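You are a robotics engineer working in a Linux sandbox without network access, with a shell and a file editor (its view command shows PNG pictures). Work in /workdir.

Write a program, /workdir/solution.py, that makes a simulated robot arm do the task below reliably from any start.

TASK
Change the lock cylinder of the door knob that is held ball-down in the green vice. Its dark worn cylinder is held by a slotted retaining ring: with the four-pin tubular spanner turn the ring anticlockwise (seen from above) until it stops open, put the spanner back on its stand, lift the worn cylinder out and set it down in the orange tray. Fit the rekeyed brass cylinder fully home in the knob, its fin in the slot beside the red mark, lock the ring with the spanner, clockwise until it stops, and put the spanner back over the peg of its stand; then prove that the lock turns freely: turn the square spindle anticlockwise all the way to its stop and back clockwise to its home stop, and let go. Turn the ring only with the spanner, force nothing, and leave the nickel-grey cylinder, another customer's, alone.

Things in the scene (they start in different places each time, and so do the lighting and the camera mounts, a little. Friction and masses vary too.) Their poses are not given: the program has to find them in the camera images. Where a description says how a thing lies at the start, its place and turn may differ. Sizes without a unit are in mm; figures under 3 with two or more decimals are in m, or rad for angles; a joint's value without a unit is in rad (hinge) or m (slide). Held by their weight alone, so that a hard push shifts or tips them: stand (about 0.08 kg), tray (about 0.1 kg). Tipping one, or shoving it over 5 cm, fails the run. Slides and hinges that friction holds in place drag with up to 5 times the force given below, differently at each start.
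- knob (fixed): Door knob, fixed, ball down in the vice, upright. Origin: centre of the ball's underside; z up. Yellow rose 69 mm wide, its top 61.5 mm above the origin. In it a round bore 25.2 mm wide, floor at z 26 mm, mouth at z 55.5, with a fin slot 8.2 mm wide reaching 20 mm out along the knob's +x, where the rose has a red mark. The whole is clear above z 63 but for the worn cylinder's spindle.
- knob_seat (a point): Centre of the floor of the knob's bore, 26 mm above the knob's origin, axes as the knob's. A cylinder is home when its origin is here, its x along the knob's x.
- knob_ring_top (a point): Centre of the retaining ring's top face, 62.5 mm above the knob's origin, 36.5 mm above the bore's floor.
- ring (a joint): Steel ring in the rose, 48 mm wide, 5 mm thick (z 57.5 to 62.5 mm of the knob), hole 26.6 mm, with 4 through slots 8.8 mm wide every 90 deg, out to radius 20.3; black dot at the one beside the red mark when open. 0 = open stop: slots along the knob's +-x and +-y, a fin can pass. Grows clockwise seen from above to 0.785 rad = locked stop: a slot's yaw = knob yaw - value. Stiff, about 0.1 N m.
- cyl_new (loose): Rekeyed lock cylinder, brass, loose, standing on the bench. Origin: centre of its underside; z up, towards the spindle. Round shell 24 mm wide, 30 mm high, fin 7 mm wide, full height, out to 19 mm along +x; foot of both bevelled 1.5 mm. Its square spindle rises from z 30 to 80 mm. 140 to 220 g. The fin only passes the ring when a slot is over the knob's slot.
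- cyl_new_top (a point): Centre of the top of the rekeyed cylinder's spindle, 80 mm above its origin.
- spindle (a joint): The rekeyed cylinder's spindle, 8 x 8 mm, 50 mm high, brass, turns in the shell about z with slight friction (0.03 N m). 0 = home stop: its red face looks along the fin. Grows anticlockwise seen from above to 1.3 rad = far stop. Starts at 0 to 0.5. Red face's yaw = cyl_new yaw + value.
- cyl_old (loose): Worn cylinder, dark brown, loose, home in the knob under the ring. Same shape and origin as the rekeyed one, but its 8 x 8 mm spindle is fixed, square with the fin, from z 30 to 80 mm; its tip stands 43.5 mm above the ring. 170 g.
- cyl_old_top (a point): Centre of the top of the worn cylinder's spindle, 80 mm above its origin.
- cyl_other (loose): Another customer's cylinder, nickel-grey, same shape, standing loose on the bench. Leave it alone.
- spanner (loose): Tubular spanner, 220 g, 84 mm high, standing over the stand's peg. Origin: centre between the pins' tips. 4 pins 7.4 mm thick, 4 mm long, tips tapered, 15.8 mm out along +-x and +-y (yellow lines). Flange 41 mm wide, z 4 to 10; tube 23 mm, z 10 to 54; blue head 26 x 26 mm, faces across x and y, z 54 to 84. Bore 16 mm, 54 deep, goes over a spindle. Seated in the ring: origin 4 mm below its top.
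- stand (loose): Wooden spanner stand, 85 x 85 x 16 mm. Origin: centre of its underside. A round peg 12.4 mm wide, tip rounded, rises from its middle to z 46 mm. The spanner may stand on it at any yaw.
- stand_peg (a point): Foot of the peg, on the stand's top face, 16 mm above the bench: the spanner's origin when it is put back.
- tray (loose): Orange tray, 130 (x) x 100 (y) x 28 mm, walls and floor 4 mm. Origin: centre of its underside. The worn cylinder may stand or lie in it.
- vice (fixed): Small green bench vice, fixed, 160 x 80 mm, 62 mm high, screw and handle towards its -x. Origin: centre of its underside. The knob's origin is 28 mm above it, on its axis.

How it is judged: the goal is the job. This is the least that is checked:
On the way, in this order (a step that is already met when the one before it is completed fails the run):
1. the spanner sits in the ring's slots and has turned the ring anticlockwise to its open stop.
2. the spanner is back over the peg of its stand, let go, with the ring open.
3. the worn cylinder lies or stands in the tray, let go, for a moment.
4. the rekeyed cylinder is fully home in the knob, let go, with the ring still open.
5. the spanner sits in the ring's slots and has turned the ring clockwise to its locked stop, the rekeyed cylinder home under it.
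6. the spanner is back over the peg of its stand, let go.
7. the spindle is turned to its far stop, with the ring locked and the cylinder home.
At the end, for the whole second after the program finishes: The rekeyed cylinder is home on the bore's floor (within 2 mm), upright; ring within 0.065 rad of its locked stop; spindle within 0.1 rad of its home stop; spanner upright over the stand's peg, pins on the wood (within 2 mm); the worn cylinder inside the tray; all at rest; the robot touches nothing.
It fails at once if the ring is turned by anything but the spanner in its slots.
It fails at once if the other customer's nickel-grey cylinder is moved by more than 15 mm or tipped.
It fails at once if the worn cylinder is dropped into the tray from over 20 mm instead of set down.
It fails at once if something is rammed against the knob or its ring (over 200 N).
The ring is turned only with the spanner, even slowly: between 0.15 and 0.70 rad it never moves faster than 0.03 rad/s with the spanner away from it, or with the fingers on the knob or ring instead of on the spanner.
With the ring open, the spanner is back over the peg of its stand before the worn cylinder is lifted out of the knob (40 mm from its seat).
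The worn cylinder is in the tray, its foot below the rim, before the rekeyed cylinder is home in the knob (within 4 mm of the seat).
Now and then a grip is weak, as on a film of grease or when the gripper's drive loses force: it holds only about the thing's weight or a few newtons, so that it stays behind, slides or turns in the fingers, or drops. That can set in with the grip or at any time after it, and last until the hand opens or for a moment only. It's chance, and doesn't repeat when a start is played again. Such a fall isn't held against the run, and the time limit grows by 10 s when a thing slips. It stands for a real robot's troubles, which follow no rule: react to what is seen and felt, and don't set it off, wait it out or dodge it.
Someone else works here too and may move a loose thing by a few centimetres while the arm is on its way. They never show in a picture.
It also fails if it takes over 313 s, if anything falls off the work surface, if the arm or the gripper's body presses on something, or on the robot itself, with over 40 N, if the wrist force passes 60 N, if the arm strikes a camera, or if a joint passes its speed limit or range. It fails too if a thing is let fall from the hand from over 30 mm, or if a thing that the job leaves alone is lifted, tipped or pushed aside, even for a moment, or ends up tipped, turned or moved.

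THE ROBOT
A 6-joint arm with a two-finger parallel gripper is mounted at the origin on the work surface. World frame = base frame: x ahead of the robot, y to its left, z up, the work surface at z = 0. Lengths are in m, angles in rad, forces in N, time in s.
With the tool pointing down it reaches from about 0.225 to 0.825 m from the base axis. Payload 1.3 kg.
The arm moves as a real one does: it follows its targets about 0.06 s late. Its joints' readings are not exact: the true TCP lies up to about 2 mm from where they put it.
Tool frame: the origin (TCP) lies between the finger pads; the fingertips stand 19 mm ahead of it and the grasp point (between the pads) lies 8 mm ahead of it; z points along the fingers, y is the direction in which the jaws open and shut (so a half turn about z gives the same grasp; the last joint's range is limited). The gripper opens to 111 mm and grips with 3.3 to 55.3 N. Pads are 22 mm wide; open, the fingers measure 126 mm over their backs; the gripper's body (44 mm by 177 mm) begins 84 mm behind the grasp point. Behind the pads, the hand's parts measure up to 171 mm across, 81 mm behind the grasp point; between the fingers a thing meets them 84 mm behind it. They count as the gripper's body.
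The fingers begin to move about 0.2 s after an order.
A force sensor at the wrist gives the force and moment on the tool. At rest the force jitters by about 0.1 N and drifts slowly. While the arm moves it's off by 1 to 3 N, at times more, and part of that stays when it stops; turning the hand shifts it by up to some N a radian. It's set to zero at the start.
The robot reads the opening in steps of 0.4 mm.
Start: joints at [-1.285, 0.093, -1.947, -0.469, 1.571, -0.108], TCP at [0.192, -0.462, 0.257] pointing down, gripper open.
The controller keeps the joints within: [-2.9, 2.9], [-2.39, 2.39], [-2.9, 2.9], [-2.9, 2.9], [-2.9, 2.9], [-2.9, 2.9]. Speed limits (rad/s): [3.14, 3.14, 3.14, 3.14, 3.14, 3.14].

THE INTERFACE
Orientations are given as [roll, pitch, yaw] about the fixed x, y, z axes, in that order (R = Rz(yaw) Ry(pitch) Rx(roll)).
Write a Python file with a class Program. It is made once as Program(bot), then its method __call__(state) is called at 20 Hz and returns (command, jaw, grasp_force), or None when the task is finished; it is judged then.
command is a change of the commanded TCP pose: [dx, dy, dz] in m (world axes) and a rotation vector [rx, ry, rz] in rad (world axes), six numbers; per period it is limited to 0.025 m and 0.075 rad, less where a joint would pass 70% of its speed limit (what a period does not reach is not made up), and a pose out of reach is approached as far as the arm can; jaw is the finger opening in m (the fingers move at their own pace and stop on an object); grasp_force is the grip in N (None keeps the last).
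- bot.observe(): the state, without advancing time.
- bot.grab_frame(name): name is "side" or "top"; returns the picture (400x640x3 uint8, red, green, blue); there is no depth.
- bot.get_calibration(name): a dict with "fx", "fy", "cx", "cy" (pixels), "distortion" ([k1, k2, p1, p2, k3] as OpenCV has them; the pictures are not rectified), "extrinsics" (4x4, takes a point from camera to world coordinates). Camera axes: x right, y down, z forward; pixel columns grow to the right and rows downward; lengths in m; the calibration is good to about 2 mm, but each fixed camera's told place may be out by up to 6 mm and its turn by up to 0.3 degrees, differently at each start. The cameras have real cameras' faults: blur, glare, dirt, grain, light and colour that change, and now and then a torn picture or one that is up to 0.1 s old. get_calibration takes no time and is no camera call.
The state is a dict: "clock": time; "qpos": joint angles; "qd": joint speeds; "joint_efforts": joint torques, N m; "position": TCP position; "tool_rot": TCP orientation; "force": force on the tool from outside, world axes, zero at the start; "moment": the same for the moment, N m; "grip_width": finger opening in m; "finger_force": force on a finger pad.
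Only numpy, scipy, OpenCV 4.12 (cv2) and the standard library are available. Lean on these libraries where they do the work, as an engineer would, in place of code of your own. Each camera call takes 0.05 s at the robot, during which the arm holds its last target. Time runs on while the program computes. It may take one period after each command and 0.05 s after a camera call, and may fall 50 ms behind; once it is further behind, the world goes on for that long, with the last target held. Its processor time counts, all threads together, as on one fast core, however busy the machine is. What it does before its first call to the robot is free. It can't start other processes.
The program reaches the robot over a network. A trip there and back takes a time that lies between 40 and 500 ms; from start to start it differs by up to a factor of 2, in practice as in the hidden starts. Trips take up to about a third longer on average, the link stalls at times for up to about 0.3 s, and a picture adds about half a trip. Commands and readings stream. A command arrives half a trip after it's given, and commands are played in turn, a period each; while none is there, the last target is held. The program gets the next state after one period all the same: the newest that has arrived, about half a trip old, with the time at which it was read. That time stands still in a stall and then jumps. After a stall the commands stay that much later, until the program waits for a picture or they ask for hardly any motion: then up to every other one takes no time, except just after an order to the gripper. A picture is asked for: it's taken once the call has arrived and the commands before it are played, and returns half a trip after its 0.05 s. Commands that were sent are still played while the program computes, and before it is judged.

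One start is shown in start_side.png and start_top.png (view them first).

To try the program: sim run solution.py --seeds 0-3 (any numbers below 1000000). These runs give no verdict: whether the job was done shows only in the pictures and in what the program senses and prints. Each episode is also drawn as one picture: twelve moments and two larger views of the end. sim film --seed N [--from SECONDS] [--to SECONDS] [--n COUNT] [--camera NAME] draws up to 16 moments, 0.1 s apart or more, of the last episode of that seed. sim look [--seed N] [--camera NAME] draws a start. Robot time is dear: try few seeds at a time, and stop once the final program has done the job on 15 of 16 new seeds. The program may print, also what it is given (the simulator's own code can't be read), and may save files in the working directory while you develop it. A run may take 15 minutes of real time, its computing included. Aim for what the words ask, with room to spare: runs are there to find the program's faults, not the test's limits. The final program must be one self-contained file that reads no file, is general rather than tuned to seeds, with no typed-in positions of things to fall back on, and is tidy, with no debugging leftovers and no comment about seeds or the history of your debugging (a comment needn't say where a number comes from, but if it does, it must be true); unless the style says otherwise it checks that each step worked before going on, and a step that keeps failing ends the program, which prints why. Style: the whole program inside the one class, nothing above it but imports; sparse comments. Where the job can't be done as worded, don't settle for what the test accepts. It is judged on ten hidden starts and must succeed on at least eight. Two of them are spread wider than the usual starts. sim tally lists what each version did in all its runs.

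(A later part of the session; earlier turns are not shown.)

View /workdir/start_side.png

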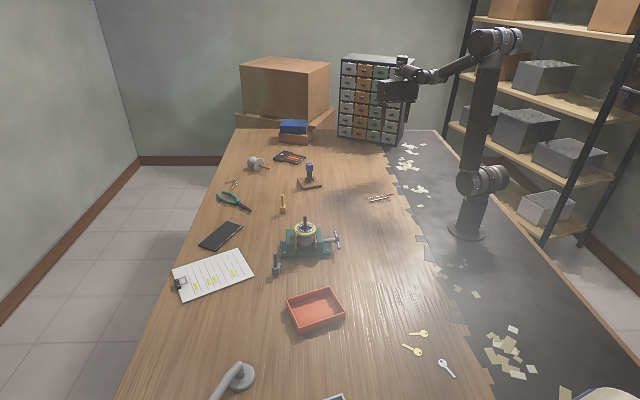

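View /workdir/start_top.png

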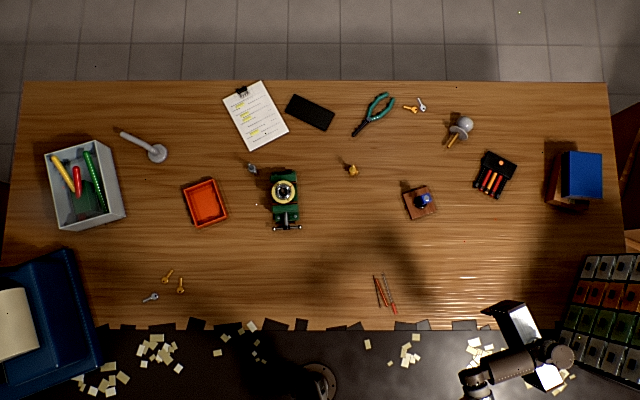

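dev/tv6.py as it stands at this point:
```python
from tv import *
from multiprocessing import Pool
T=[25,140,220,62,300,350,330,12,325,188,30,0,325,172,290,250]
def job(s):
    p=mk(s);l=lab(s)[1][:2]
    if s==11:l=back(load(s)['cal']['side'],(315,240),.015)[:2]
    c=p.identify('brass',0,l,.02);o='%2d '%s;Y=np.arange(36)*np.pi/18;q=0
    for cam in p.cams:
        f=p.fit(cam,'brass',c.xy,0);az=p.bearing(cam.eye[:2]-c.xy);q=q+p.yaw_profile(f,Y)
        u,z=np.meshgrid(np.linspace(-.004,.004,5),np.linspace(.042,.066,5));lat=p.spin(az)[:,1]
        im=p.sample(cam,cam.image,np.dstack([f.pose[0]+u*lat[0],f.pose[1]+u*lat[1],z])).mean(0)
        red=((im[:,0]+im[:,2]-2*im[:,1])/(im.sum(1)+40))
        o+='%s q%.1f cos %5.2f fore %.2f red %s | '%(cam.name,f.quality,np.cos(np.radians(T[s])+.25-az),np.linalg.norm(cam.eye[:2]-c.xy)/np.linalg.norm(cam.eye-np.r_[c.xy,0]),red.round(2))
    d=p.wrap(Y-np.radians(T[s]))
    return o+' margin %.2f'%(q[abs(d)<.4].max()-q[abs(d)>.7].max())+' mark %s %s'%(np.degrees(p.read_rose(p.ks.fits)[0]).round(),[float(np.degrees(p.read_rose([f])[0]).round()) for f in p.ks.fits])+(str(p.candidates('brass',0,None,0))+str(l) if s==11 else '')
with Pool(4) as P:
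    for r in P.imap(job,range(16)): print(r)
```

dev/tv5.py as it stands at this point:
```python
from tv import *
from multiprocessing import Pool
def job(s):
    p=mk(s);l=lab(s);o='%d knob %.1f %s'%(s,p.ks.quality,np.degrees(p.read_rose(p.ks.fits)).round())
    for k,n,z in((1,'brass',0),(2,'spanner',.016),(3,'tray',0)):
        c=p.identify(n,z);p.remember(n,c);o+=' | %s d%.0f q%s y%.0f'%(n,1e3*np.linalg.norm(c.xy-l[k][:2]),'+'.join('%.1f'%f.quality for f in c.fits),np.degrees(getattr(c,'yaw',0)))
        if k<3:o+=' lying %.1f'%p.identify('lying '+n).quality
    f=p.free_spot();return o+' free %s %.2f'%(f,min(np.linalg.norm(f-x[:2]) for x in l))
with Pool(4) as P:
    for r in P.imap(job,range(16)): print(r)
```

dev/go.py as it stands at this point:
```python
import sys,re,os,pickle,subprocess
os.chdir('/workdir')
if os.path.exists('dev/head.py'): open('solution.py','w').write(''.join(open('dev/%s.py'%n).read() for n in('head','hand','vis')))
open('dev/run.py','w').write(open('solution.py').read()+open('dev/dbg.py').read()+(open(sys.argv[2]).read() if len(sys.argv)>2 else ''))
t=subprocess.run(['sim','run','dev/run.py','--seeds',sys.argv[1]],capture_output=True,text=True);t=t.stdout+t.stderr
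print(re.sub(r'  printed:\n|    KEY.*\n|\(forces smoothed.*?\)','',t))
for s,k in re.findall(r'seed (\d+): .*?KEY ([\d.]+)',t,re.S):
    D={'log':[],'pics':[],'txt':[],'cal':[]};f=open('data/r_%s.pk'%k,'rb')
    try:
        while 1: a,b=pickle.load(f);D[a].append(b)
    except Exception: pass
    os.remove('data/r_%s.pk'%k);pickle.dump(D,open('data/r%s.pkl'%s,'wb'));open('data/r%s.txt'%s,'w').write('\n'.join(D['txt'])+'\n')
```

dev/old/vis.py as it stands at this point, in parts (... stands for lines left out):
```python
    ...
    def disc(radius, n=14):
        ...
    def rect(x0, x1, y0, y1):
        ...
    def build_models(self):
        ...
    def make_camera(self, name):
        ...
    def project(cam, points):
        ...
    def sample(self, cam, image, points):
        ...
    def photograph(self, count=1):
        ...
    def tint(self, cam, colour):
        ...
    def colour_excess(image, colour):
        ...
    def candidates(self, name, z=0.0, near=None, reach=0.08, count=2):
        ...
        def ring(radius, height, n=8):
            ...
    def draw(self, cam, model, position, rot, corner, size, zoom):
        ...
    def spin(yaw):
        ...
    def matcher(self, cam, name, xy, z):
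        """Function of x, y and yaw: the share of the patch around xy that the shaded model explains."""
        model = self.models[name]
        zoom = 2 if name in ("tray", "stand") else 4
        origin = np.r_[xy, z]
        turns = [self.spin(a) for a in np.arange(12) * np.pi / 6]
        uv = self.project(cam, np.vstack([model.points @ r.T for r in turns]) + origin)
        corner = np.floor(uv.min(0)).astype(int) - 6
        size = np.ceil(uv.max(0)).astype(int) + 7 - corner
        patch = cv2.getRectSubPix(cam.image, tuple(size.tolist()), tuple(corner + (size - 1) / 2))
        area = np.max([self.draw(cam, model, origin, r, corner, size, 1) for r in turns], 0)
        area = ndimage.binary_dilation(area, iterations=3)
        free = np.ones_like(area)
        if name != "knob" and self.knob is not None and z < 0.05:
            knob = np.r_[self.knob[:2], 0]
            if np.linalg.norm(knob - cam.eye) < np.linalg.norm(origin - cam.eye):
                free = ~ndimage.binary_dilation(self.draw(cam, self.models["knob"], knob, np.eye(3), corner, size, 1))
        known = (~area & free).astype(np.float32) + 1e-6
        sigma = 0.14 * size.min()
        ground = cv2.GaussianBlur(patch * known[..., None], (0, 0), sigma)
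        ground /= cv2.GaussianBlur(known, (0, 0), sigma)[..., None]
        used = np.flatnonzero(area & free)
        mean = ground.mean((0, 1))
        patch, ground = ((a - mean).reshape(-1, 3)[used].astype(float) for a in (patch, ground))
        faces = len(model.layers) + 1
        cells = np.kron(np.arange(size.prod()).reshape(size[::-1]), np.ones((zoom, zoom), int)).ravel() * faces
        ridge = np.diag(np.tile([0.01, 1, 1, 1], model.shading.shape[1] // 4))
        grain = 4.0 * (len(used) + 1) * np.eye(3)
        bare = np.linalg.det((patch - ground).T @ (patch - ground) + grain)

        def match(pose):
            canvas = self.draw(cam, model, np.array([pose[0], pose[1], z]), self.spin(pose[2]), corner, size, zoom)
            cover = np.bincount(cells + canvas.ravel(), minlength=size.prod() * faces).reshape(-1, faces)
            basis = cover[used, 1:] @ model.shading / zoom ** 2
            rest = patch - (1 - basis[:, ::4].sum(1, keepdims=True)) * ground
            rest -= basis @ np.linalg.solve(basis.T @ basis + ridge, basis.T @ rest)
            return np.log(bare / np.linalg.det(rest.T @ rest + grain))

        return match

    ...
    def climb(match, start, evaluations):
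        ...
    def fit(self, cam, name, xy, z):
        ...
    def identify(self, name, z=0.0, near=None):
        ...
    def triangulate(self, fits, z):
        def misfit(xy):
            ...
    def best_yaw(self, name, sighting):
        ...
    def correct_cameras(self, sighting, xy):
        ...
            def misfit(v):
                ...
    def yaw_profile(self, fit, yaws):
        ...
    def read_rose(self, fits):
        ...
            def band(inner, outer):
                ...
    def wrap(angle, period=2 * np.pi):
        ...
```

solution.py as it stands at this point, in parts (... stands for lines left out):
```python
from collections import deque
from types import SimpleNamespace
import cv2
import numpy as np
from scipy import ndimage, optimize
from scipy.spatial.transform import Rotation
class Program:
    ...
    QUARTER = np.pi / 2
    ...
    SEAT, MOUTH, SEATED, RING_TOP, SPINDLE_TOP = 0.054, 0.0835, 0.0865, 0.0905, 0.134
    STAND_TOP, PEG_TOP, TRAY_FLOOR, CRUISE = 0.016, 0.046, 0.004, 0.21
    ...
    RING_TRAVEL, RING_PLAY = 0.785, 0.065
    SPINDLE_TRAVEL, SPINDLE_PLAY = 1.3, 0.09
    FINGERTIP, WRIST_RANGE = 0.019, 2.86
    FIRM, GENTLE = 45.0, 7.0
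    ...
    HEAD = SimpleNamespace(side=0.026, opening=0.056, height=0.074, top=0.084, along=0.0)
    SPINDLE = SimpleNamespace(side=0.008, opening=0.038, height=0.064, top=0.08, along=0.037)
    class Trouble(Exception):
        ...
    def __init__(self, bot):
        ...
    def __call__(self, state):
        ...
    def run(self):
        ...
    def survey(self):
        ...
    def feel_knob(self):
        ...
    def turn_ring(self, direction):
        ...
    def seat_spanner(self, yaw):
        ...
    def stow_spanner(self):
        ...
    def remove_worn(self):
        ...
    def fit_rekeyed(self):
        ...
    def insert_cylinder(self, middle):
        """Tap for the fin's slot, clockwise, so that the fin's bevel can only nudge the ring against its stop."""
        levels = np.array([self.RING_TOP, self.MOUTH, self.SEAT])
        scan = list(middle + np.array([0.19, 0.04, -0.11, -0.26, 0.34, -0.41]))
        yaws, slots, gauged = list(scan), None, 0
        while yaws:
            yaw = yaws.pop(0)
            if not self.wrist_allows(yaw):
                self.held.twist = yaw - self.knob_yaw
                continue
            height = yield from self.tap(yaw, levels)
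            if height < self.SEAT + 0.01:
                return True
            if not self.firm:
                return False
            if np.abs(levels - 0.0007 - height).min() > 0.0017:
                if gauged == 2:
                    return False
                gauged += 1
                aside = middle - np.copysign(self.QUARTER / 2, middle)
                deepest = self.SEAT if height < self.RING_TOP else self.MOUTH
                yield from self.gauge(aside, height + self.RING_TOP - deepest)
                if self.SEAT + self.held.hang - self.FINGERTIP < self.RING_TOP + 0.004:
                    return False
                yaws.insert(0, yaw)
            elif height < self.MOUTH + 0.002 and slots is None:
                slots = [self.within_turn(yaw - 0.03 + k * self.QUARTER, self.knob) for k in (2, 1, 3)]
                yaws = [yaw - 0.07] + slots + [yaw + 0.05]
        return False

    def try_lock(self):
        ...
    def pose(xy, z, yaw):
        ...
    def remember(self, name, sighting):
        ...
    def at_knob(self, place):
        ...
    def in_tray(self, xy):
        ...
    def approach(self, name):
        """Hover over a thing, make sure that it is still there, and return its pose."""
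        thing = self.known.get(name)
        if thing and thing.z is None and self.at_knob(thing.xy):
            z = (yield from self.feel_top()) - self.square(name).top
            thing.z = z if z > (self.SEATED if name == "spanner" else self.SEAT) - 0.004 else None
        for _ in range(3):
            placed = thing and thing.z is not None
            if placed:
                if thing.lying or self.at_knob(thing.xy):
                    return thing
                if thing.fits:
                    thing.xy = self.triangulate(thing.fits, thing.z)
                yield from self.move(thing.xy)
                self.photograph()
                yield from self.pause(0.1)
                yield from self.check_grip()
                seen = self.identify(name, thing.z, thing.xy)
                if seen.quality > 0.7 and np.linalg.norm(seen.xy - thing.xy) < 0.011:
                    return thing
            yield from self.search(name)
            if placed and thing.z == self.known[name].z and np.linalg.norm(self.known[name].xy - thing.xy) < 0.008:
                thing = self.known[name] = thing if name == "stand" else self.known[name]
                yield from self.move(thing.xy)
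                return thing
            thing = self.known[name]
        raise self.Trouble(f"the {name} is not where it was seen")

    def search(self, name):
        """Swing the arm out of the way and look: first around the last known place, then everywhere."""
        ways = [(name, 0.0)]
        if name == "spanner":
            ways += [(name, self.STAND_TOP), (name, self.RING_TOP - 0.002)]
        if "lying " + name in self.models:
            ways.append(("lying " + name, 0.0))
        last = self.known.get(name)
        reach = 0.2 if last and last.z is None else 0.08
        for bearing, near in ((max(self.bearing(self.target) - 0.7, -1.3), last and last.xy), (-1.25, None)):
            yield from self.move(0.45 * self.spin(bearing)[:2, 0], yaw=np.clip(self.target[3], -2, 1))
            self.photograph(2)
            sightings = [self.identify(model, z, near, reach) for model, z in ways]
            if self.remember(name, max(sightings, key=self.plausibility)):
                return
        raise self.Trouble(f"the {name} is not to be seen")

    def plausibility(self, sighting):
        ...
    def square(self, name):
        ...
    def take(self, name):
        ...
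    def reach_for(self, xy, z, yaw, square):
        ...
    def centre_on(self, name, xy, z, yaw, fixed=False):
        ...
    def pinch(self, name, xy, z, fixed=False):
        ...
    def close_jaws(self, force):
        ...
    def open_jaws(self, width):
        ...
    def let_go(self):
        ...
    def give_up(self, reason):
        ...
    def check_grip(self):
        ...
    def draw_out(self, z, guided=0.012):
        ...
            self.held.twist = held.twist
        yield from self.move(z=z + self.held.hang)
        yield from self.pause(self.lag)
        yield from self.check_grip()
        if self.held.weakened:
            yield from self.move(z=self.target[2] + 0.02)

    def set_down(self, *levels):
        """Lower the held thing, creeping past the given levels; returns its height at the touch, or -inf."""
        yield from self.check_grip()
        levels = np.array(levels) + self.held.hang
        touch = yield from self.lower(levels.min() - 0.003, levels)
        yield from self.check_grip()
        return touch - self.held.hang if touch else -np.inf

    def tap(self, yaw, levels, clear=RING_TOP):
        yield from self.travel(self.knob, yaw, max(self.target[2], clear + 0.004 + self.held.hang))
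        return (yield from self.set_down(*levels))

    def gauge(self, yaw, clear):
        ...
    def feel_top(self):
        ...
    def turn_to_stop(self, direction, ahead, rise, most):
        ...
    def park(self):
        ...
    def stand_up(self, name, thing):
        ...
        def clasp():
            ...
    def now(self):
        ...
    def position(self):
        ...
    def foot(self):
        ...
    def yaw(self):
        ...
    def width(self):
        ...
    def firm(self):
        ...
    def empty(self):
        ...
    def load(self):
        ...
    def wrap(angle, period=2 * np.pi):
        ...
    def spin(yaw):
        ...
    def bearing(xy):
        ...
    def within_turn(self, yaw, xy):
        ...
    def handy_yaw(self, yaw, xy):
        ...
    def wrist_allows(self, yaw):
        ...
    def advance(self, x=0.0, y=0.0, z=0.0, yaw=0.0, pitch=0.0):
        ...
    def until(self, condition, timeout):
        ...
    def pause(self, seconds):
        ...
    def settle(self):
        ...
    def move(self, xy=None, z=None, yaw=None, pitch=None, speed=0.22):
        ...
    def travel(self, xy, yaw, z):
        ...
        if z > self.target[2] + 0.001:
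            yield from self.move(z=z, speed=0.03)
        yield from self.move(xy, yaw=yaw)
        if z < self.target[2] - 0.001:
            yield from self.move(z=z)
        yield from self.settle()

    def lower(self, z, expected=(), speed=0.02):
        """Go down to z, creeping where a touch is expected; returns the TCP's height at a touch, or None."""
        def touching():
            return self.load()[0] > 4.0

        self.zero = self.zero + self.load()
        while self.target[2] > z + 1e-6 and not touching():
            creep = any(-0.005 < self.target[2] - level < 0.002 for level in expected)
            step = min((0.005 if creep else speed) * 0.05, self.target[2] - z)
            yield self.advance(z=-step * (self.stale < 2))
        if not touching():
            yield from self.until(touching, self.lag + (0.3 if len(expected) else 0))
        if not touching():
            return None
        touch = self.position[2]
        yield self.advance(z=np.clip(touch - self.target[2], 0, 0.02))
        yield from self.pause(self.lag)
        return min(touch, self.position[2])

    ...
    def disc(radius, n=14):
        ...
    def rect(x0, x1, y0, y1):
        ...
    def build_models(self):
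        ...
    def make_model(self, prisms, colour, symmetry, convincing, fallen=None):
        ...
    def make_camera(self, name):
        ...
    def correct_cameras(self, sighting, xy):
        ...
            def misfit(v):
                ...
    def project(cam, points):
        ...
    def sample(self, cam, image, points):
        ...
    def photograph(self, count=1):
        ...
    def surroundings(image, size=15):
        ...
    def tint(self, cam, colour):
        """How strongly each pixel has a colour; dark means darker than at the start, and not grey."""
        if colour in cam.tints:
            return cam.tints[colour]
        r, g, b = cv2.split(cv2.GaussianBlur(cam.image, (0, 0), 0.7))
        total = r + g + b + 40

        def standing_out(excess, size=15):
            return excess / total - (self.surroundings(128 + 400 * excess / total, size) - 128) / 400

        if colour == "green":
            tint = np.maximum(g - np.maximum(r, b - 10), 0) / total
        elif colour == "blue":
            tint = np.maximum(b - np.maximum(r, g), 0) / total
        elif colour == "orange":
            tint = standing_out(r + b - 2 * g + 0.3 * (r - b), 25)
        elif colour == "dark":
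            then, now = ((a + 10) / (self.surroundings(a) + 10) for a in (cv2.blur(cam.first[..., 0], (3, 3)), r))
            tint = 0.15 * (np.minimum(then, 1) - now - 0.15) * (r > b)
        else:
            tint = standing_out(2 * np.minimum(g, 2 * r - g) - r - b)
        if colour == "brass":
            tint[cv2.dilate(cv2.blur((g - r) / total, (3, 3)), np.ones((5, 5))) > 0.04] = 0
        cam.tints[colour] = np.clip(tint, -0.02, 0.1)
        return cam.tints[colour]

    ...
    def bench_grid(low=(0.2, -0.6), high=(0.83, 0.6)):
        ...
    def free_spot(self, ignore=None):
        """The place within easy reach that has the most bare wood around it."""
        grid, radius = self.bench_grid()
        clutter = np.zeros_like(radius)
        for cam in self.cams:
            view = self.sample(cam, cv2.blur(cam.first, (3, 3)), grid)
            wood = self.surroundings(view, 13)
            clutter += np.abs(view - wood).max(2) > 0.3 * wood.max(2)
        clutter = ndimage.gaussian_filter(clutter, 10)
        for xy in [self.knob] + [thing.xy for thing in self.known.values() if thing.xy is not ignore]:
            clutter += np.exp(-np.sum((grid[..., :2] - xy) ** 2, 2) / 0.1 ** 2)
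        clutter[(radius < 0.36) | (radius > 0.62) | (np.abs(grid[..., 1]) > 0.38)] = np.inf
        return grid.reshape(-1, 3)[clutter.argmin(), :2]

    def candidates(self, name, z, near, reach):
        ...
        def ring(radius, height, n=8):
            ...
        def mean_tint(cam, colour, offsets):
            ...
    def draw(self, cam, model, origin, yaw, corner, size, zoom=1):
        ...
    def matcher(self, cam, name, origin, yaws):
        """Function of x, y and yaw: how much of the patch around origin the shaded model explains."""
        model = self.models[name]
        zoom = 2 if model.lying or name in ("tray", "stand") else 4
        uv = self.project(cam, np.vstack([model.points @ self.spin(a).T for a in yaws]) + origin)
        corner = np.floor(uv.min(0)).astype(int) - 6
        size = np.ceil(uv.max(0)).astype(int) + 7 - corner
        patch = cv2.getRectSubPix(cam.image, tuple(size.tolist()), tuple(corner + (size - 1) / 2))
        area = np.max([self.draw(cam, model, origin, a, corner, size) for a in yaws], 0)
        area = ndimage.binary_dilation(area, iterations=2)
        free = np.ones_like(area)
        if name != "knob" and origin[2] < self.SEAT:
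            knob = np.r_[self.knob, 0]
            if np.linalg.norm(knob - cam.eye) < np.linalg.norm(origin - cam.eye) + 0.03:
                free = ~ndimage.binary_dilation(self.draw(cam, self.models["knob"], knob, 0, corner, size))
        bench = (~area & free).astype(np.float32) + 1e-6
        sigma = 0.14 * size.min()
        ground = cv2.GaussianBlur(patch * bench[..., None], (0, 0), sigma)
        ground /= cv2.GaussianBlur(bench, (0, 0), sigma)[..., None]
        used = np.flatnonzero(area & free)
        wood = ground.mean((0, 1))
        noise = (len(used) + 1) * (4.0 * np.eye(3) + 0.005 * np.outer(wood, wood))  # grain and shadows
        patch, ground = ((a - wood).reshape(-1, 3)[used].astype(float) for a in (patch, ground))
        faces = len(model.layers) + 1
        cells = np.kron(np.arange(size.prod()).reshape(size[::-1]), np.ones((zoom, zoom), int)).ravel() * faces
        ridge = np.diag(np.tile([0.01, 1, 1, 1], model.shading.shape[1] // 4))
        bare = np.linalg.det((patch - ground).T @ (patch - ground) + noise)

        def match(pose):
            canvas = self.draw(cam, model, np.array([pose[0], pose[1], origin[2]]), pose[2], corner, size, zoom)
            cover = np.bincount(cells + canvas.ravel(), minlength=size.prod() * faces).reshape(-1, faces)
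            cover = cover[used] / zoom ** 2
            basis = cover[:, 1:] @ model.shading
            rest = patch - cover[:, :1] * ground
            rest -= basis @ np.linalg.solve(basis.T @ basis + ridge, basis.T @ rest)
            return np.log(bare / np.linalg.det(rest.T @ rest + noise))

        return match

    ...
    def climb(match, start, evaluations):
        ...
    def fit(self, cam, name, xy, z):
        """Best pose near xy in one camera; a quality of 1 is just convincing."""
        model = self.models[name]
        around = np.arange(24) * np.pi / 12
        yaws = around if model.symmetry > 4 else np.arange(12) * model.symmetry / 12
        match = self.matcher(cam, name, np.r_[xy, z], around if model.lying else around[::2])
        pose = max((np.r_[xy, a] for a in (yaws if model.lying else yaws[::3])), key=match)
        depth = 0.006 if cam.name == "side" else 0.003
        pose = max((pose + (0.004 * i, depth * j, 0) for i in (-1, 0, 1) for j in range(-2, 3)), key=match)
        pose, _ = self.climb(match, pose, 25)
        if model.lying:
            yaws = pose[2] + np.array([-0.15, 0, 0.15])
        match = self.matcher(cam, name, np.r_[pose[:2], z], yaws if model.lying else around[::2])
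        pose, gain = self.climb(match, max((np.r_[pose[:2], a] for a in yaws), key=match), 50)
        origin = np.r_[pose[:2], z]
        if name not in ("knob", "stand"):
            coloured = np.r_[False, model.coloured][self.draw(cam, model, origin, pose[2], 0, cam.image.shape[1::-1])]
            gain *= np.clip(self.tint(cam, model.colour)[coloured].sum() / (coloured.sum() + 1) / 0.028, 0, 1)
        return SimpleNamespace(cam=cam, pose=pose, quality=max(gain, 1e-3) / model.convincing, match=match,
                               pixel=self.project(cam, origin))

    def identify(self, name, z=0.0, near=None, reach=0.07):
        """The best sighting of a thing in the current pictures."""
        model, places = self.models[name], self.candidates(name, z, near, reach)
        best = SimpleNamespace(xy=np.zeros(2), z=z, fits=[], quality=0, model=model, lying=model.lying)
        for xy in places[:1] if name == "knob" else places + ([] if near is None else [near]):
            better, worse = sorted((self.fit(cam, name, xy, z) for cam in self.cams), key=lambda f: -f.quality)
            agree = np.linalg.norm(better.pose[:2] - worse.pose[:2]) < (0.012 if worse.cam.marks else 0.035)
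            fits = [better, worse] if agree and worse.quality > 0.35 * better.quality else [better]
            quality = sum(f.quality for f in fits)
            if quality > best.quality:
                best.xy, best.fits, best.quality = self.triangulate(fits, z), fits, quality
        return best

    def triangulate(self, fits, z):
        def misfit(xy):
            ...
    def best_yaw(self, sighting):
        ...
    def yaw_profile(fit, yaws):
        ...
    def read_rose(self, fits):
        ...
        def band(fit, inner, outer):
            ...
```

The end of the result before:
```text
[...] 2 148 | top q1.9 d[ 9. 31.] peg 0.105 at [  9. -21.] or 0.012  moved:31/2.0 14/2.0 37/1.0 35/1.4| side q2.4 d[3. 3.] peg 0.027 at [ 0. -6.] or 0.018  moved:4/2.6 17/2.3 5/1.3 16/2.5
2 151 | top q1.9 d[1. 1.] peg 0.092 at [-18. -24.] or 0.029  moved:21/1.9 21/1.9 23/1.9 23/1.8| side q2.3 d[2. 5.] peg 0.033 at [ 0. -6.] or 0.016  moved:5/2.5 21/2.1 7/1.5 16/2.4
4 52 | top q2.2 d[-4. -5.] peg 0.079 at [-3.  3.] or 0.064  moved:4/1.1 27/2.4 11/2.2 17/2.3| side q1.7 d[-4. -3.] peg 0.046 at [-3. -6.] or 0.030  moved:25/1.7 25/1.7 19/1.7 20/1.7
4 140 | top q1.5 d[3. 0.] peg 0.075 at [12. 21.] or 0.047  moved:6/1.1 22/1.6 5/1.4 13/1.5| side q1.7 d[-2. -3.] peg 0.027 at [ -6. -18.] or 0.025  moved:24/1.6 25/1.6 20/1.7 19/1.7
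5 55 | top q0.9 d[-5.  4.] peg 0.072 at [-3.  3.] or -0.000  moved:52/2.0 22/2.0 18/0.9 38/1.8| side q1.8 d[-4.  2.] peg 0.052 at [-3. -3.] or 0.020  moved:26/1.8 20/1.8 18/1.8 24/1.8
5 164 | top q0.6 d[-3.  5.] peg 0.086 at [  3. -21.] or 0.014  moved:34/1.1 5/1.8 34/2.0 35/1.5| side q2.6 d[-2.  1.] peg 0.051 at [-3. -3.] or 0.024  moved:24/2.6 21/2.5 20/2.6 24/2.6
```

```bash
cd /workdir; python3 - <<'E'
s=open('solution.py').read()
a=s.index('        if name not in ("knob", "stand"):');b=s.index("    def identify")
s=s[:a]+'''        if name != "knob":
            gain *= self.colour_agreement(cam, name, origin, pose[2])
        return SimpleNamespace(cam=cam, pose=pose, quality=max(gain, 1e-3) / model.convincing, match=match,
                               pixel=self.project(cam, origin))

    def colour_agreement(self, cam, name, origin, yaw):
        """0 to 1: whether the thing's colour fills its outline and stands out from the rim around it."""
        model = self.models[name]
        faces = self.draw(cam, model, origin, yaw, 0, cam.image.shape[1::-1])
        coloured = np.r_[False, model.coloured][faces]
        rim = cv2.dilate(faces, np.ones((9, 9))).astype(bool) & (cv2.dilate(faces, np.ones((3, 3))) == 0)
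        if not (coloured.any() and rim.any()):
            return 0.0
        tint = self.tint(cam, model.colour)
        contrast = tint[coloured].mean() - max(tint[rim].mean(), 0)
        if name != "stand":
            return np.clip(contrast / 0.025, 0, 1)
        yellow = self.tint(cam, "pale")
        peg = self.sample(cam, yellow, origin + [[(*d, z) for z in (0.028, 0.04)] for d in self.disc(0.004, 6)])
        board = self.sample(cam, yellow, origin + [[(*d, 0.016) for d in self.disc(0.025)]])
        return np.clip(contrast / 0.008, 0, 1) * np.clip((peg.mean(1).max() - np.median(board)) / 0.02, 0, 1)

'''+s[b:]
s=s.replace('''        elif colour == "dark":''','''        elif colour == "pale":
            tint = standing_out(2 * g - r - b) + 0.06
        elif colour == "dark":''')
s=s.replace("iterations=2)","iterations=3)")
open('solution.py','w').write(s)
E
export OMP_NUM_THREADS=1; python3 dev/tv6.py | sed 's/ cos[^|]*|//g'; python3 dev/tv7.py | sed 's/ peg[^m]*//g'; python3 dev/tv5.py
```

```text
 0 top q1.9 side q2.0  margin 1.07 mark 56.0 [57.0, 39.0]
 1 top q1.9 side q1.2  margin 0.40 mark 350.0 [354.0, 350.0]
 2 top q1.0 side q1.9  margin 0.58 mark 175.0 [175.0, 26.0]
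 3 top q1.4 side q1.6  margin 0.60 mark 242.0 [241.0, 245.0]
 4 top q1.7 side q1.1  margin 0.51 mark 218.0 [221.0, 158.0]
 5 top q1.9 side q1.5  margin 0.86 mark 186.0 [186.0, 219.0]
 6 top q1.5 side q1.8  margin 0.92 mark 297.0 [296.0, 10.0]
 7 top q1.6 side q1.8  margin 1.15 mark 95.0 [95.0, 105.0]
 8 top q0.9 side q1.6  margin 0.30 mark 330.0 [329.0, 337.0]
 9 top q0.9 side q1.9  margin 0.51 mark 189.0 [189.0, 160.0]
10 top q2.0 side q2.3  margin 0.78 mark 100.0 [100.0, 135.0]
11 top q0.0 side q1.2  margin -0.66 mark 193.0 [189.0, 196.0][array([ 0.495, -0.07 ]), array([ 0.455, -0.195]), array([ 0.2 , -0.53]), array([ 0.25 , -0.515]), array([0.525, 0.075]), array([ 0.425, -0.205])][0.533 0.096]
12 top q1.6 side q1.6  margin 0.59 mark 202.0 [203.0, 200.0]
13 top q1.0 side q2.0  margin 1.04 mark 170.0 [171.0, 16.0]
14 top q1.8 side q1.3  margin 0.71 mark 93.0 [102.0, 93.0]
15 top q1.5 side q0.1  margin 0.49 mark 277.0 [276.0, 279.0]
1 57 | top q2.1 d[-3.  0.]moved:25/2.1 15/0.0 19/2.1 22/2.2| side q2.8 d[-2. -3.]moved:25/2.8 25/2.8 20/2.8 19/2.8
2 56 | top q0.6 d[1. 3.]moved:52/0.0 13/2.2 45/2.3 34/0.0| side q2.0 d[3. 5.]moved:3/0.0 15/1.8 6/0.0 26/2.1
2 148 | top q0.0 d[10. 32.]moved:32/0.0 14/0.0 43/0.0 32/0.0| side q2.1 d[3. 5.]moved:5/0.0 17/2.1 6/0.0 26/2.3
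2 151 | top q1.8 d[1. 1.]moved:21/1.8 21/1.8 23/1.8 23/1.7| side q2.1 d[5. 6.]moved:6/0.0 19/2.1 6/0.0 26/2.3
4 52 | top q2.1 d[-3. -5.]moved:9/0.0 27/2.3 10/0.0 17/2.2| side q1.7 d[-3. -2.]moved:24/1.7 25/1.7 19/1.7 20/1.7
4 140 | top q1.4 d[5. 1.]moved:10/0.0 21/1.5 3/0.0 12/0.0| side q1.6 d[-2. -3.]moved:24/1.6 24/1.6 20/1.6 20/1.6
5 55 | top q0.3 d[-4.  4.]moved:52/0.5 22/0.5 18/0.3 39/0.0| side q1.8 d[-4.  2.]moved:26/1.8 20/1.7 18/1.7 24/1.7
5 164 | top q0.5 d[-3.  7.]moved:34/0.0 3/0.4 30/2.5 35/0.0| side q2.4 d[-2.  1.]moved:24/2.4 21/2.5 20/2.4 23/2.4
0 knob 3.4 [56. 16.] | brass d4 q1.9+1.9 y20 lying 0.9 | spanner d3 q1.8+1.6 y2 lying 0.8 | tray d4 q1.9+1.1 y160 free [0.36  0.045] 0.32
1 knob 3.5 [350. -45.] | brass d3 q1.9+1.1 y130 lying 1.4 | spanner d8 q1.7+1.7 y22 lying 0.8 | tray d4 q1.8+1.5 y175 free [0.2 0.3] 0.33
2 knob 3.7 [175. -44.] | brass d3 q1.9+1.0 y220 lying 1.3 | spanner d4 q1.5+1.4 y62 lying 0.8 | tray d4 q2.1+1.3 y5 free [ 0.325 -0.38 ] 0.29
3 knob 3.6 [242.  22.] | brass d3 q1.7+1.4 y60 lying 0.7 | spanner d11 q1.6+1.5 y18 lying 0.8 | tray d3 q1.9+1.9 y25 free [0.22  0.285] 0.33
4 knob 3.2 [218.   2.] | brass d8 q1.7+1.2 y290 lying 1.8 | spanner d7 q1.6+1.4 y2 lying 0.9 | tray d2 q2.2+1.9 y170 free [0.2 0.3] 0.25
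5 knob 2.9 [186. -30.] | brass d2 q1.9+1.5 y350 lying 1.0 | spanner d6 q1.6+1.6 y80 lying 1.0 | tray d5 q2.0+1.2 y20 free [ 0.25  -0.375] 0.29
6 knob 3.6 [297. -19.] | brass d6 q1.8+1.5 y330 lying 2.2 | spanner d4 q1.5+1.4 y15 lying 0.8 | tray d4 q1.8+1.5 y15 free [0.2 0.3] 0.34
7 knob 3.2 [ 95. -11.] | brass d2 q1.8+1.6 y10 lying 1.0 | spanner d15 q1.7+1.6 y82 lying 1.1 | tray d6 q2.0+1.7 y5 free [0.34 0.12] 0.28
8 knob 4.1 [330.  29.] | brass d8 q1.7+0.9 y320 lying 1.1 | spanner d7 q1.8+1.7 y60 lying 1.0 | tray d1 q2.1+1.7 y175 free [0.27 0.24] 0.29
9 knob 3.4 [189.  41.] | brass d10 q1.9+0.8 y180 lying 1.3 | spanner d5 q1.4+1.4 y48 lying 0.8 | tray d2 q2.0+1.0 y15 free [ 0.2  -0.37] 0.27
10 knob 3.3 [100. -19.] | brass d7 q2.3+2.0 y30 lying 1.8 | spanner d12 q1.7+1.5 y25 lying 1.0 | tray d3 q2.1+1.0 y25 free [0.22  0.285] 0.33
11 knob 3.6 [193.   4.] | brass d290 q1.2 y240 lying 1.4 | spanner d9 q1.5+1.4 y82 lying 0.8 | tray d6 q1.5+0.5 y15 free [ 0.2   -0.335] 0.34
12 knob 3.2 [202.  -4.] | brass d7 q1.6+1.6 y330 lying 1.1 | spanner d9 q1.5+1.4 y38 lying 0.9 | tray d2 q1.8+1.7 y175 free [0.255 0.255] 0.29
13 knob 3.6 [170.  41.] | brass d1 q2.0+1.0 y170 lying 1.4 | spanner d4 q1.7+1.5 y15 lying 0.9 | tray d2 q2.1+1.6 y175 free [0.22  0.285] 0.29
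14 knob 3.3 [ 93. -33.] | brass d8 q1.8+1.3 y300 lying 1.9 | spanner d9 q1.7+1.5 y2 lying 0.8 | tray d7 q1.7+1.7 y0 free [0.21  0.295] 0.32
15 knob 3.8 [277. -22.] | brass d3 q1.2 y240 lying 0.7 | spanner d5 q1.7+1.7 y48 lying 0.9 | tray d1 q1.5+1.0 y20 free [0.2   0.305] 0.27
```

```bash
cd /workdir; python3 - <<'E'
s=open('solution.py').read()
s=s.replace('''                seen = self.identify(name, thing.z, thing.xy)
                if seen.quality > 0.7 and np.linalg.norm(seen.xy - thing.xy) < 0.011:''','''                seen = self.identify(name, thing.z, thing.xy, reach=0)
                if seen.quality > 0.75 and np.linalg.norm(seen.xy - thing.xy) < 0.011:''')
s=s.replace('''        model, places = self.models[name], self.candidates(name, z, near, reach)''','''        model, places = self.models[name], self.candidates(name, z, near, reach) if reach else []''')
s=s.replace('''        if "lying " + name in self.models:
            ways.append(("lying " + name, 0.0))
        last = self.known.get(name)
        reach = 0.2 if last and last.z is None else 0.08
''','''        last = self.known.get(name)
        lost = last and last.z is None
        reach = 0.2 if lost else 0.08
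''')
s=s.replace('''        ways = [(name, 0.0)]
        if name == "spanner":
            ways += [(name, self.STAND_TOP), (name, self.RING_TOP - 0.002)]
''','''        heights = (0.0, self.STAND_TOP, self.RING_TOP - 0.002) if name == "spanner" else (0.0,)
''')
s=s.replace('''            sightings = [self.identify(model, z, near, reach) for model, z in ways]
''','''            sightings = [self.identify(name, z, near, reach) for z in heights]
            if "lying " + name in self.models and (lost or max(s.quality for s in sightings) < 1):
                sightings.append(self.identify("lying " + name, 0.0, near, reach))
''')
s=s.replace("clear + 0.004 + self.held.hang","clear + 0.011 + self.held.hang")
s=s.replace('''            height = yield from self.tap(yaw, levels)
            if height < self.SEAT + 0.01:''','''            height = yield from self.tap(yaw, levels)
            for _ in range(2):
                if self.SEAT + 0.002 < height < self.RING_TOP - 0.0015 and abs(height - self.MOUTH) > 0.0005:
                    yield from self.move(yaw=self.target[3] + (0.05 if self.load()[1] > 0.04 else -0.05))
                    yield from self.pause(self.lag)
                    height = yield from self.set_down(*levels, tare=False)
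            if height < self.SEAT + 0.01:''')
s=s.replace("def set_down(self, *levels):","def set_down(self, *levels, tare=True):").replace("self.lower(levels.min() - 0.003, levels)","self.lower(levels.min() - 0.003, levels, tare=tare)")
s=s.replace("expected=(), speed=0.02):","expected=(), speed=0.02, tare=True):").replace("        self.zero = self.zero + self.load()\n","        if tare:\n            self.zero = self.zero + self.load()\n")
s=s.replace("(radius < 0.36) | (radius > 0.62)","(grid[..., 0] < 0.33) | (radius < 0.38) | (radius > 0.62)")
open('solution.py','w').write(s)
E
cat > dev/inj.py <<'E'


_Q = Program
class Program(_Q):
    """Test only: lets one thing fall half way through its first carry."""
    n = 0
    def __call__(s, st):
        r = super().__call__(st)
        want = {'0.34676': 'spanner', '0.32925': 'brass'}.get(s.key, 'worn')
        if r and s.held and s.held.name == want:
            if not hasattr(s.held, 'p0'): s.held.p0 = s.target[:2].copy()
            if s.n == 0 and np.linalg.norm(s.target[:2] - s.held.p0) > (.13 if want == 'worn' else .05 if want == 'spanner' else .0005): s.n = 1
        if r and 0 < s.n < 8:
            s.n += 1; return r[0], .045, r[2]
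        return r
E
time python3 dev/go.py 0,1,7 dev/inj.py; for s in 0 1 7; do echo == $s; grep -B1 -A26 -m1 "slipped" data/r$s.txt | cut -c1-220; done
```

```text
seed 0: ran (251.07 s, 3.69 s of it while the program computed)
  peaks : {'wrist_N': 13.56, 'joint_speed': 0.58}
    44 s, open the ring: the spanner slipped out of the fingers
    Cylinder changed and lock proved after 249 s.
seed 1: ran (192.15 s, 5.56 s of it while the program computed)
  peaks : {'wrist_N': 9.03, 'joint_speed': 0.46}
    132 s, lock the ring: the fingers did not get a square grip on the spanner
    146 s, lock the ring: the fingers did not get a square grip on the spanner
    161 s, lock the ring: the fingers did not get a square grip on the spanner
    176 s, lock the ring: the fingers did not get a square grip on the spanner
    191 s, lock the ring: the fingers did not get a square grip on the spanner
    Stopped: could not lock the ring.
seed 7: ran (243.4 s, 1.88 s of it while the program computed)
  peaks : {'wrist_N': 11.41, 'joint_speed': 0.66}
    78 s, take the worn cylinder out: the worn slipped out of the fingers
    Cylinder changed and lock proved after 242 s.
seed 0 drawn, picture: /workdir/pics/film_29_0.png
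seed 1 drawn, picture: /workdir/pics/film_29_1.png
seed 7 drawn, picture: /workdir/pics/film_29_7.png
3 run

== 0
  40.8 draw_out(0.1540) -> None | o154.4 e[-0.7  1.   0.4] y0.087 w25.9 L[-1.68  0.01]
  44.3 set_down(0.0905 0.0865) -> TROUBLE the spanner slipped out of the fingers | o228.9 e[0.1 0.1 0.8] y0.267 w50.6 L[0.21 0.01]
  44.3 turn_ring(1) -> TROUBLE the spanner slipped out of the fingers | o228.9 e[0.1 0.1 0.8] y0.267 w50.6 L[0.21 0.01]
  46.2 identify(spanner 0.0000 [ 0.6221 -0.0993] 0.2000) -> S([ 0.6103 -0.1498] z0.000 q0.9 yaw 9.00 t[ 0.6103 -0.1498  0.5781] q0.9) | o227.9 e[49.  35.1 -0.2] y0.258 w50.6 L[0.46 0.01]
  46.2 identify(spanner 0.0160 [ 0.6221 -0.0993] 0.2000) -> S([ 0.6062 -0.1479] z0.016 q0.9 yaw 9.00 t[ 0.6062 -0.1479  0.5906] q0.9) | o227.9 e[49.  35.1 -0.2] y0.258 w50.6 L[0.46 0.01]
  46.2 identify(spanner 0.0885 [ 0.6221 -0.0993] 0.2000) -> S([ 0.589  -0.1398] z0.088 q1.0 yaw 9.00 t[ 0.589  -0.1398  0.5812] q1.0) | o227.9 e[49.  35.1 -0.2] y0.258 w50.6 L[0.46 0.01]
  46.2 identify(lying spanner 0.0000 [ 0.6221 -0.0993] 0.2000) -> S([ 0.621  -0.1581] z0.000 q1.4 yaw 9.00 t[ 0.621  -0.1581  0.6168] q1.4) | o227.9 e[49.  35.1 -0.2] y0.258 w50.6 L[0.46 0.01]
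  46.2 best_yaw() -> 0.6168 | o227.9 e[49.  35.1 -0.2] y0.258 w50.6 L[0.46 0.01]
  46.2 search(spanner) -> None | o227.9 e[49.  35.1 -0.2] y0.258 w50.6 L[0.46 0.01]
  46.2 free_spot([ 0.621  -0.1581]) -> [0.375 0.065] | o227.9 e[49.  35.1 -0.2] y0.258 w50.6 L[0.46 0.01]
  60.1 close_jaws(45.0000) -> None | o22.2 e[-0.3  0.2  0.2] y0.615 w25.9 L[ 0.16 -0.01]
  67.0 set_down(0.0000) -> 0.0003 | o0.3 e[ 0.9  0.5 -0. ] y1.742 w25.9 L[ 9.03 -0.  ]
  73.2 close_jaws(45.0000) -> None | o24.1 e[0.3 0.4 0.6] y1.740 w25.9 L[-0.09  0.02]
  81.3 set_down(0.0060 0.0000 -0.0060) -> 0.0053 | o5.3 e[ 0.8  0.7 -0.1] y1.752 w25.9 L[ 7.54 -0.04]
  84.6 stand_up(spanner S([ 0.621  -0.1581] z0.000 q1.4 yaw 0.62 t[ 0.621  -0.1581  0.6168] q1.4)) -> None | o212.9 e[ 1.6 -0.   2.9] y1.742 w59.8 L[ 3.   -0.01]
  85.9 identify(spanner 0.0000 [0.3749 0.0712] 0.2000) -> S([0.3726 0.0733] z0.000 q3.3 yaw 9.00 t[0.3725 0.0742 0.1732] q1.7 s[0.3722 0.0706 0.0915] q1.6) | o208.6 e[ -9.  112.5  -1.4] y1.280 w59.8 L[ 1.67 -0.03]
  85.9 identify(spanner 0.0160 [0.3749 0.0712] 0.2000) -> S([0.3721 0.0726] z0.016 q1.7 yaw 9.00 t[0.3721 0.0726 0.1506] q1.7) | o208.6 e[ -9.  112.5  -1.4] y1.280 w59.8 L[ 1.67 -0.03]
  85.9 identify(spanner 0.0885 [0.3749 0.0712] 0.2000) -> S([0.3705 0.0665] z0.088 q1.6 yaw 9.00 t[0.3705 0.0665 0.2135] q1.6) | o208.6 e[ -9.  112.5  -1.4] y1.280 w59.8 L[ 1.67 -0.03]
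  85.9 identify(lying spanner 0.0000 [0.3749 0.0712] 0.2000) -> S([ 0.3524 -0.0045] z0.000 q1.0 yaw 9.00 s[ 0.3524 -0.0045  1.6892] q1.0) | o208.6 e[ -9.  112.5  -1.4] y1.280 w59.8 L[ 1.67 -0.03]
  85.9 best_yaw() -> 0.1309 | o208.6 e[ -9.  112.5  -1.4] y1.280 w59.8 L[ 1.67 -0.03]
  85.9 search(spanner) -> None | o208.6 e[ -9.  112.5  -1.4] y1.280 w59.8 L[ 1.67 -0.03]
  92.4 identify(spanner 0.0000 [0.3726 0.0733]) -> S([0.3713 0.0687] z0.000 q2.4 yaw 9.00 s[0.3723 0.071  0.0921] q1.6 t[0.3693 0.066  0.4096] q0.8) | o210.4 e[-0.3  0.3  0.4] y0.999 w59.8 L[ 2.76 -0.03]
  98.3 close_jaws(45.0000) -> None | o74.3 e[-0.4  0.4  0.3] y1.701 w25.9 L[-0.8  0. ]
  98.6 pinch(spanner [0.3726 0.0733] 0.0000 False) -> [0.3723 0.0733] | o0.0 e[-0.   0.5  0.3] y1.701 w25.9 L[ 0.29 -0.01]
 102.3 close_jaws(45.0000) -> None | o74.2 e[-0.3  0.2  0.2] y0.131 w25.9 L[ 0.23 -0.02]
 102.6 pinch(spanner [0.3723 0.0733] 0.0000 False) -> [0.3722 0.0734] | o0.0 e[-0.3  0.   0.2] y0.131 w25.9 L[ 0.1  -0.03]
 104.5 draw_out(0.1540) -> None | o153.9 e[-0.5 -1.  -0.1] y0.128 w25.9 L[-0.99 -0.02]
 112.6 set_down(0.0905 0.0865) -> 0.0860 | o86.0 e[ 0.4 -0.2 -0. ] y0.266 w25.9 L[ 8.46 -0.04]
== 1
== 7
  73.5 draw_out(0.1255) -> None | o127.4 e[0.2 0.2 1.9] y0.174 w7.7 L[-1.46  0.  ]
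  77.7 remove_worn() -> TROUBLE the worn slipped out of the fingers | o190.2 e[  0.7   1.4 -19.8] y0.174 w34.4 L[0.07 0.01]
  79.5 identify(worn 0.0000 [ 0.5615 -0.2737] 0.2000) -> S([ 0.5426 -0.181 ] z0.000 q0.9 yaw 9.00 t[ 0.5426 -0.181   4.1026] q0.9) | o213.7 e[46.9 10.9  3.7] y0.174 w34.4 L[0.64 0.  ]
  79.5 identify(lying worn 0.0000 [ 0.5615 -0.2737] 0.2000) -> S([ 0.543  -0.1852] z0.000 q2.3 yaw 9.00 s[ 0.5436 -0.1851  4.5067] q1.3 t[ 0.5424 -0.1852  4.4445] q1.0) | o213.7 e[46.9 10.9  3.7] y0.174 w34.4 L[0.64 0.  
  79.5 best_yaw() -> 4.5067 | o213.7 e[46.9 10.9  3.7] y0.174 w34.4 L[0.64 0.  ]
  79.5 search(worn) -> None | o213.7 e[46.9 10.9  3.7] y0.174 w34.4 L[0.64 0.  ]
  79.5 free_spot([ 0.543  -0.1852]) -> [0.36  0.125] | o213.7 e[46.9 10.9  3.7] y0.174 w34.4 L[0.64 0.  ]
  93.0 close_jaws(45.0000) -> None | o22.4 e[0.1 0.8 0.4] y-1.766 w8.9 L[0.17 0.  ]
 100.1 set_down(0.0000) -> -0.0008 | o-0.8 e[ 0.5  0.2 -0.6] y-1.252 w8.9 L[ 6.87 -0.06]
 106.3 close_jaws(45.0000) -> None | o23.9 e[-0.1  0.1  0.4] y-1.237 w8.5 L[-0.03  0.  ]
 115.2 set_down(0.0060 0.0000 -0.0060) -> -0.0010 | o-0.9 e[0.3 0.2 0. ] y-1.248 w8.5 L[5.4  0.16]
 118.6 stand_up(worn S([ 0.543  -0.1852] z0.000 q2.3 yaw 4.51 s[ 0.5436 -0.1851  4.5067] q1.3 t[ 0.5424 -0.1852  4.4445] q1.0)) -> None | o211.5 e[ 1.  -0.6  1.5] y-1.237 w42.5 L[1.46 0.  ]
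 119.9 identify(worn 0.0000 [0.3622 0.1198] 0.2000) -> S([0.3655 0.1057] z0.000 q2.4 yaw 9.00 s[0.3654 0.1047 4.1188] q1.4 t[0.3653 0.1065 3.6756] q1.0) | o212.6 e[-22.6 114.3   2.6] y-1.229 w42.5 L[1.98 0.  ]
 119.9 identify(lying worn 0.0000 [0.3622 0.1198] 0.2000) -> S([0.3624 0.102 ] z0.000 q2.0 yaw 9.00 s[0.3635 0.0997 4.4921] q1.2 t[0.3591 0.1049 3.376 ] q0.8) | o212.6 e[-22.6 114.3   2.6] y-1.229 w42.5 L[1.98 0.  ]
 119.9 best_yaw() -> 4.0143 | o212.6 e[-22.6 114.3   2.6] y-1.229 w42.5 L[1.98 0.  ]
 119.9 search(worn) -> None | o212.6 e[-22.6 114.3   2.6] y-1.229 w42.5 L[1.98 0.  ]
 125.1 identify(worn 0.0000 [0.3655 0.1057]) -> S([0.3649 0.1051] z0.000 q2.3 yaw 9.00 s[0.3653 0.1046 4.1278] q1.5 t[0.3633 0.1059 3.8022] q0.8) | o211.5 e[0.3 0.8 1.5] y-1.237 w42.5 L[1.61 0.  ]
 130.8 close_jaws(45.0000) -> None | o64.4 e[-0.1 -0.   0.4] y-0.699 w7.7 L[-0.31 -0.01]
 131.0 pinch(worn [0.3655 0.1057] 0.0000 False) -> [0.3654 0.1056] | o0.0 e[-0.1  0.   0.4] y-0.699 w7.7 L[ 0.46 -0.01]
 134.8 close_jaws(45.0000) -> None | o64.4 e[-0.2  0.5  0.4] y0.873 w7.7 L[0.13 0.02]
 135.1 pinch(worn [0.3654 0.1056] 0.0000 False) -> [0.365  0.1059] | o0.0 e[0.2 0.2 0.4] y0.873 w7.7 L[0.21 0.02]
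 138.3 draw_out(0.1255) -> None | o125.9 e[-0.9  0.1  0.4] y0.872 w7.7 L[-1.43  0.02]
 141.7 identify(tray 0.0000 [ 0.5564 -0.3172]) -> S([ 0.5573 -0.3219] z0.000 q1.7 yaw 9.00 s[ 0.5573 -0.3219  0.0445] q1.7) | o126.0 e[-0.5 -0.2  0.5] y0.871 w7.7 L[-1.27  0.02]
 147.3 set_down(0.0040) -> 0.0035 | o3.5 e[ 1.  -0.3 -0. ] y0.873 w7.7 L[7.82 0.01]
 148.9 remove_worn() -> None | o125.2 e[ -4.7   3.2 -84.8] y0.873 w41.7 L[0.4 0. ]
 151.1 identify(brass 0.0000 [ 0.5676 -0.1318]) -> S([ 0.5673 -0.1357] z0.000 q1.8 yaw 9.00 s[ 0.5673 -0.1357  0.2096] q1.8) | o210.8 e[-0.4 -0.5  0.8] y0.871 w41.7 L[1.04 0.01]
 156.8 close_jaws(45.0000) -> None | o64.2 e[-0.2  0.7  0.2] y0.425 w7.7 L[-0.4  -0.01]
 157.0 pinch(brass [ 0.5676 -0.1318] 0.0000 False) -> [ 0.5673 -0.1311] | o0.0 e[ 0.1 -0.   0.2] y0.425 w7.7 L[-0.33 -0.01]

real	10m22.065s
user	0m1.895s
sys	0m0.296s
```

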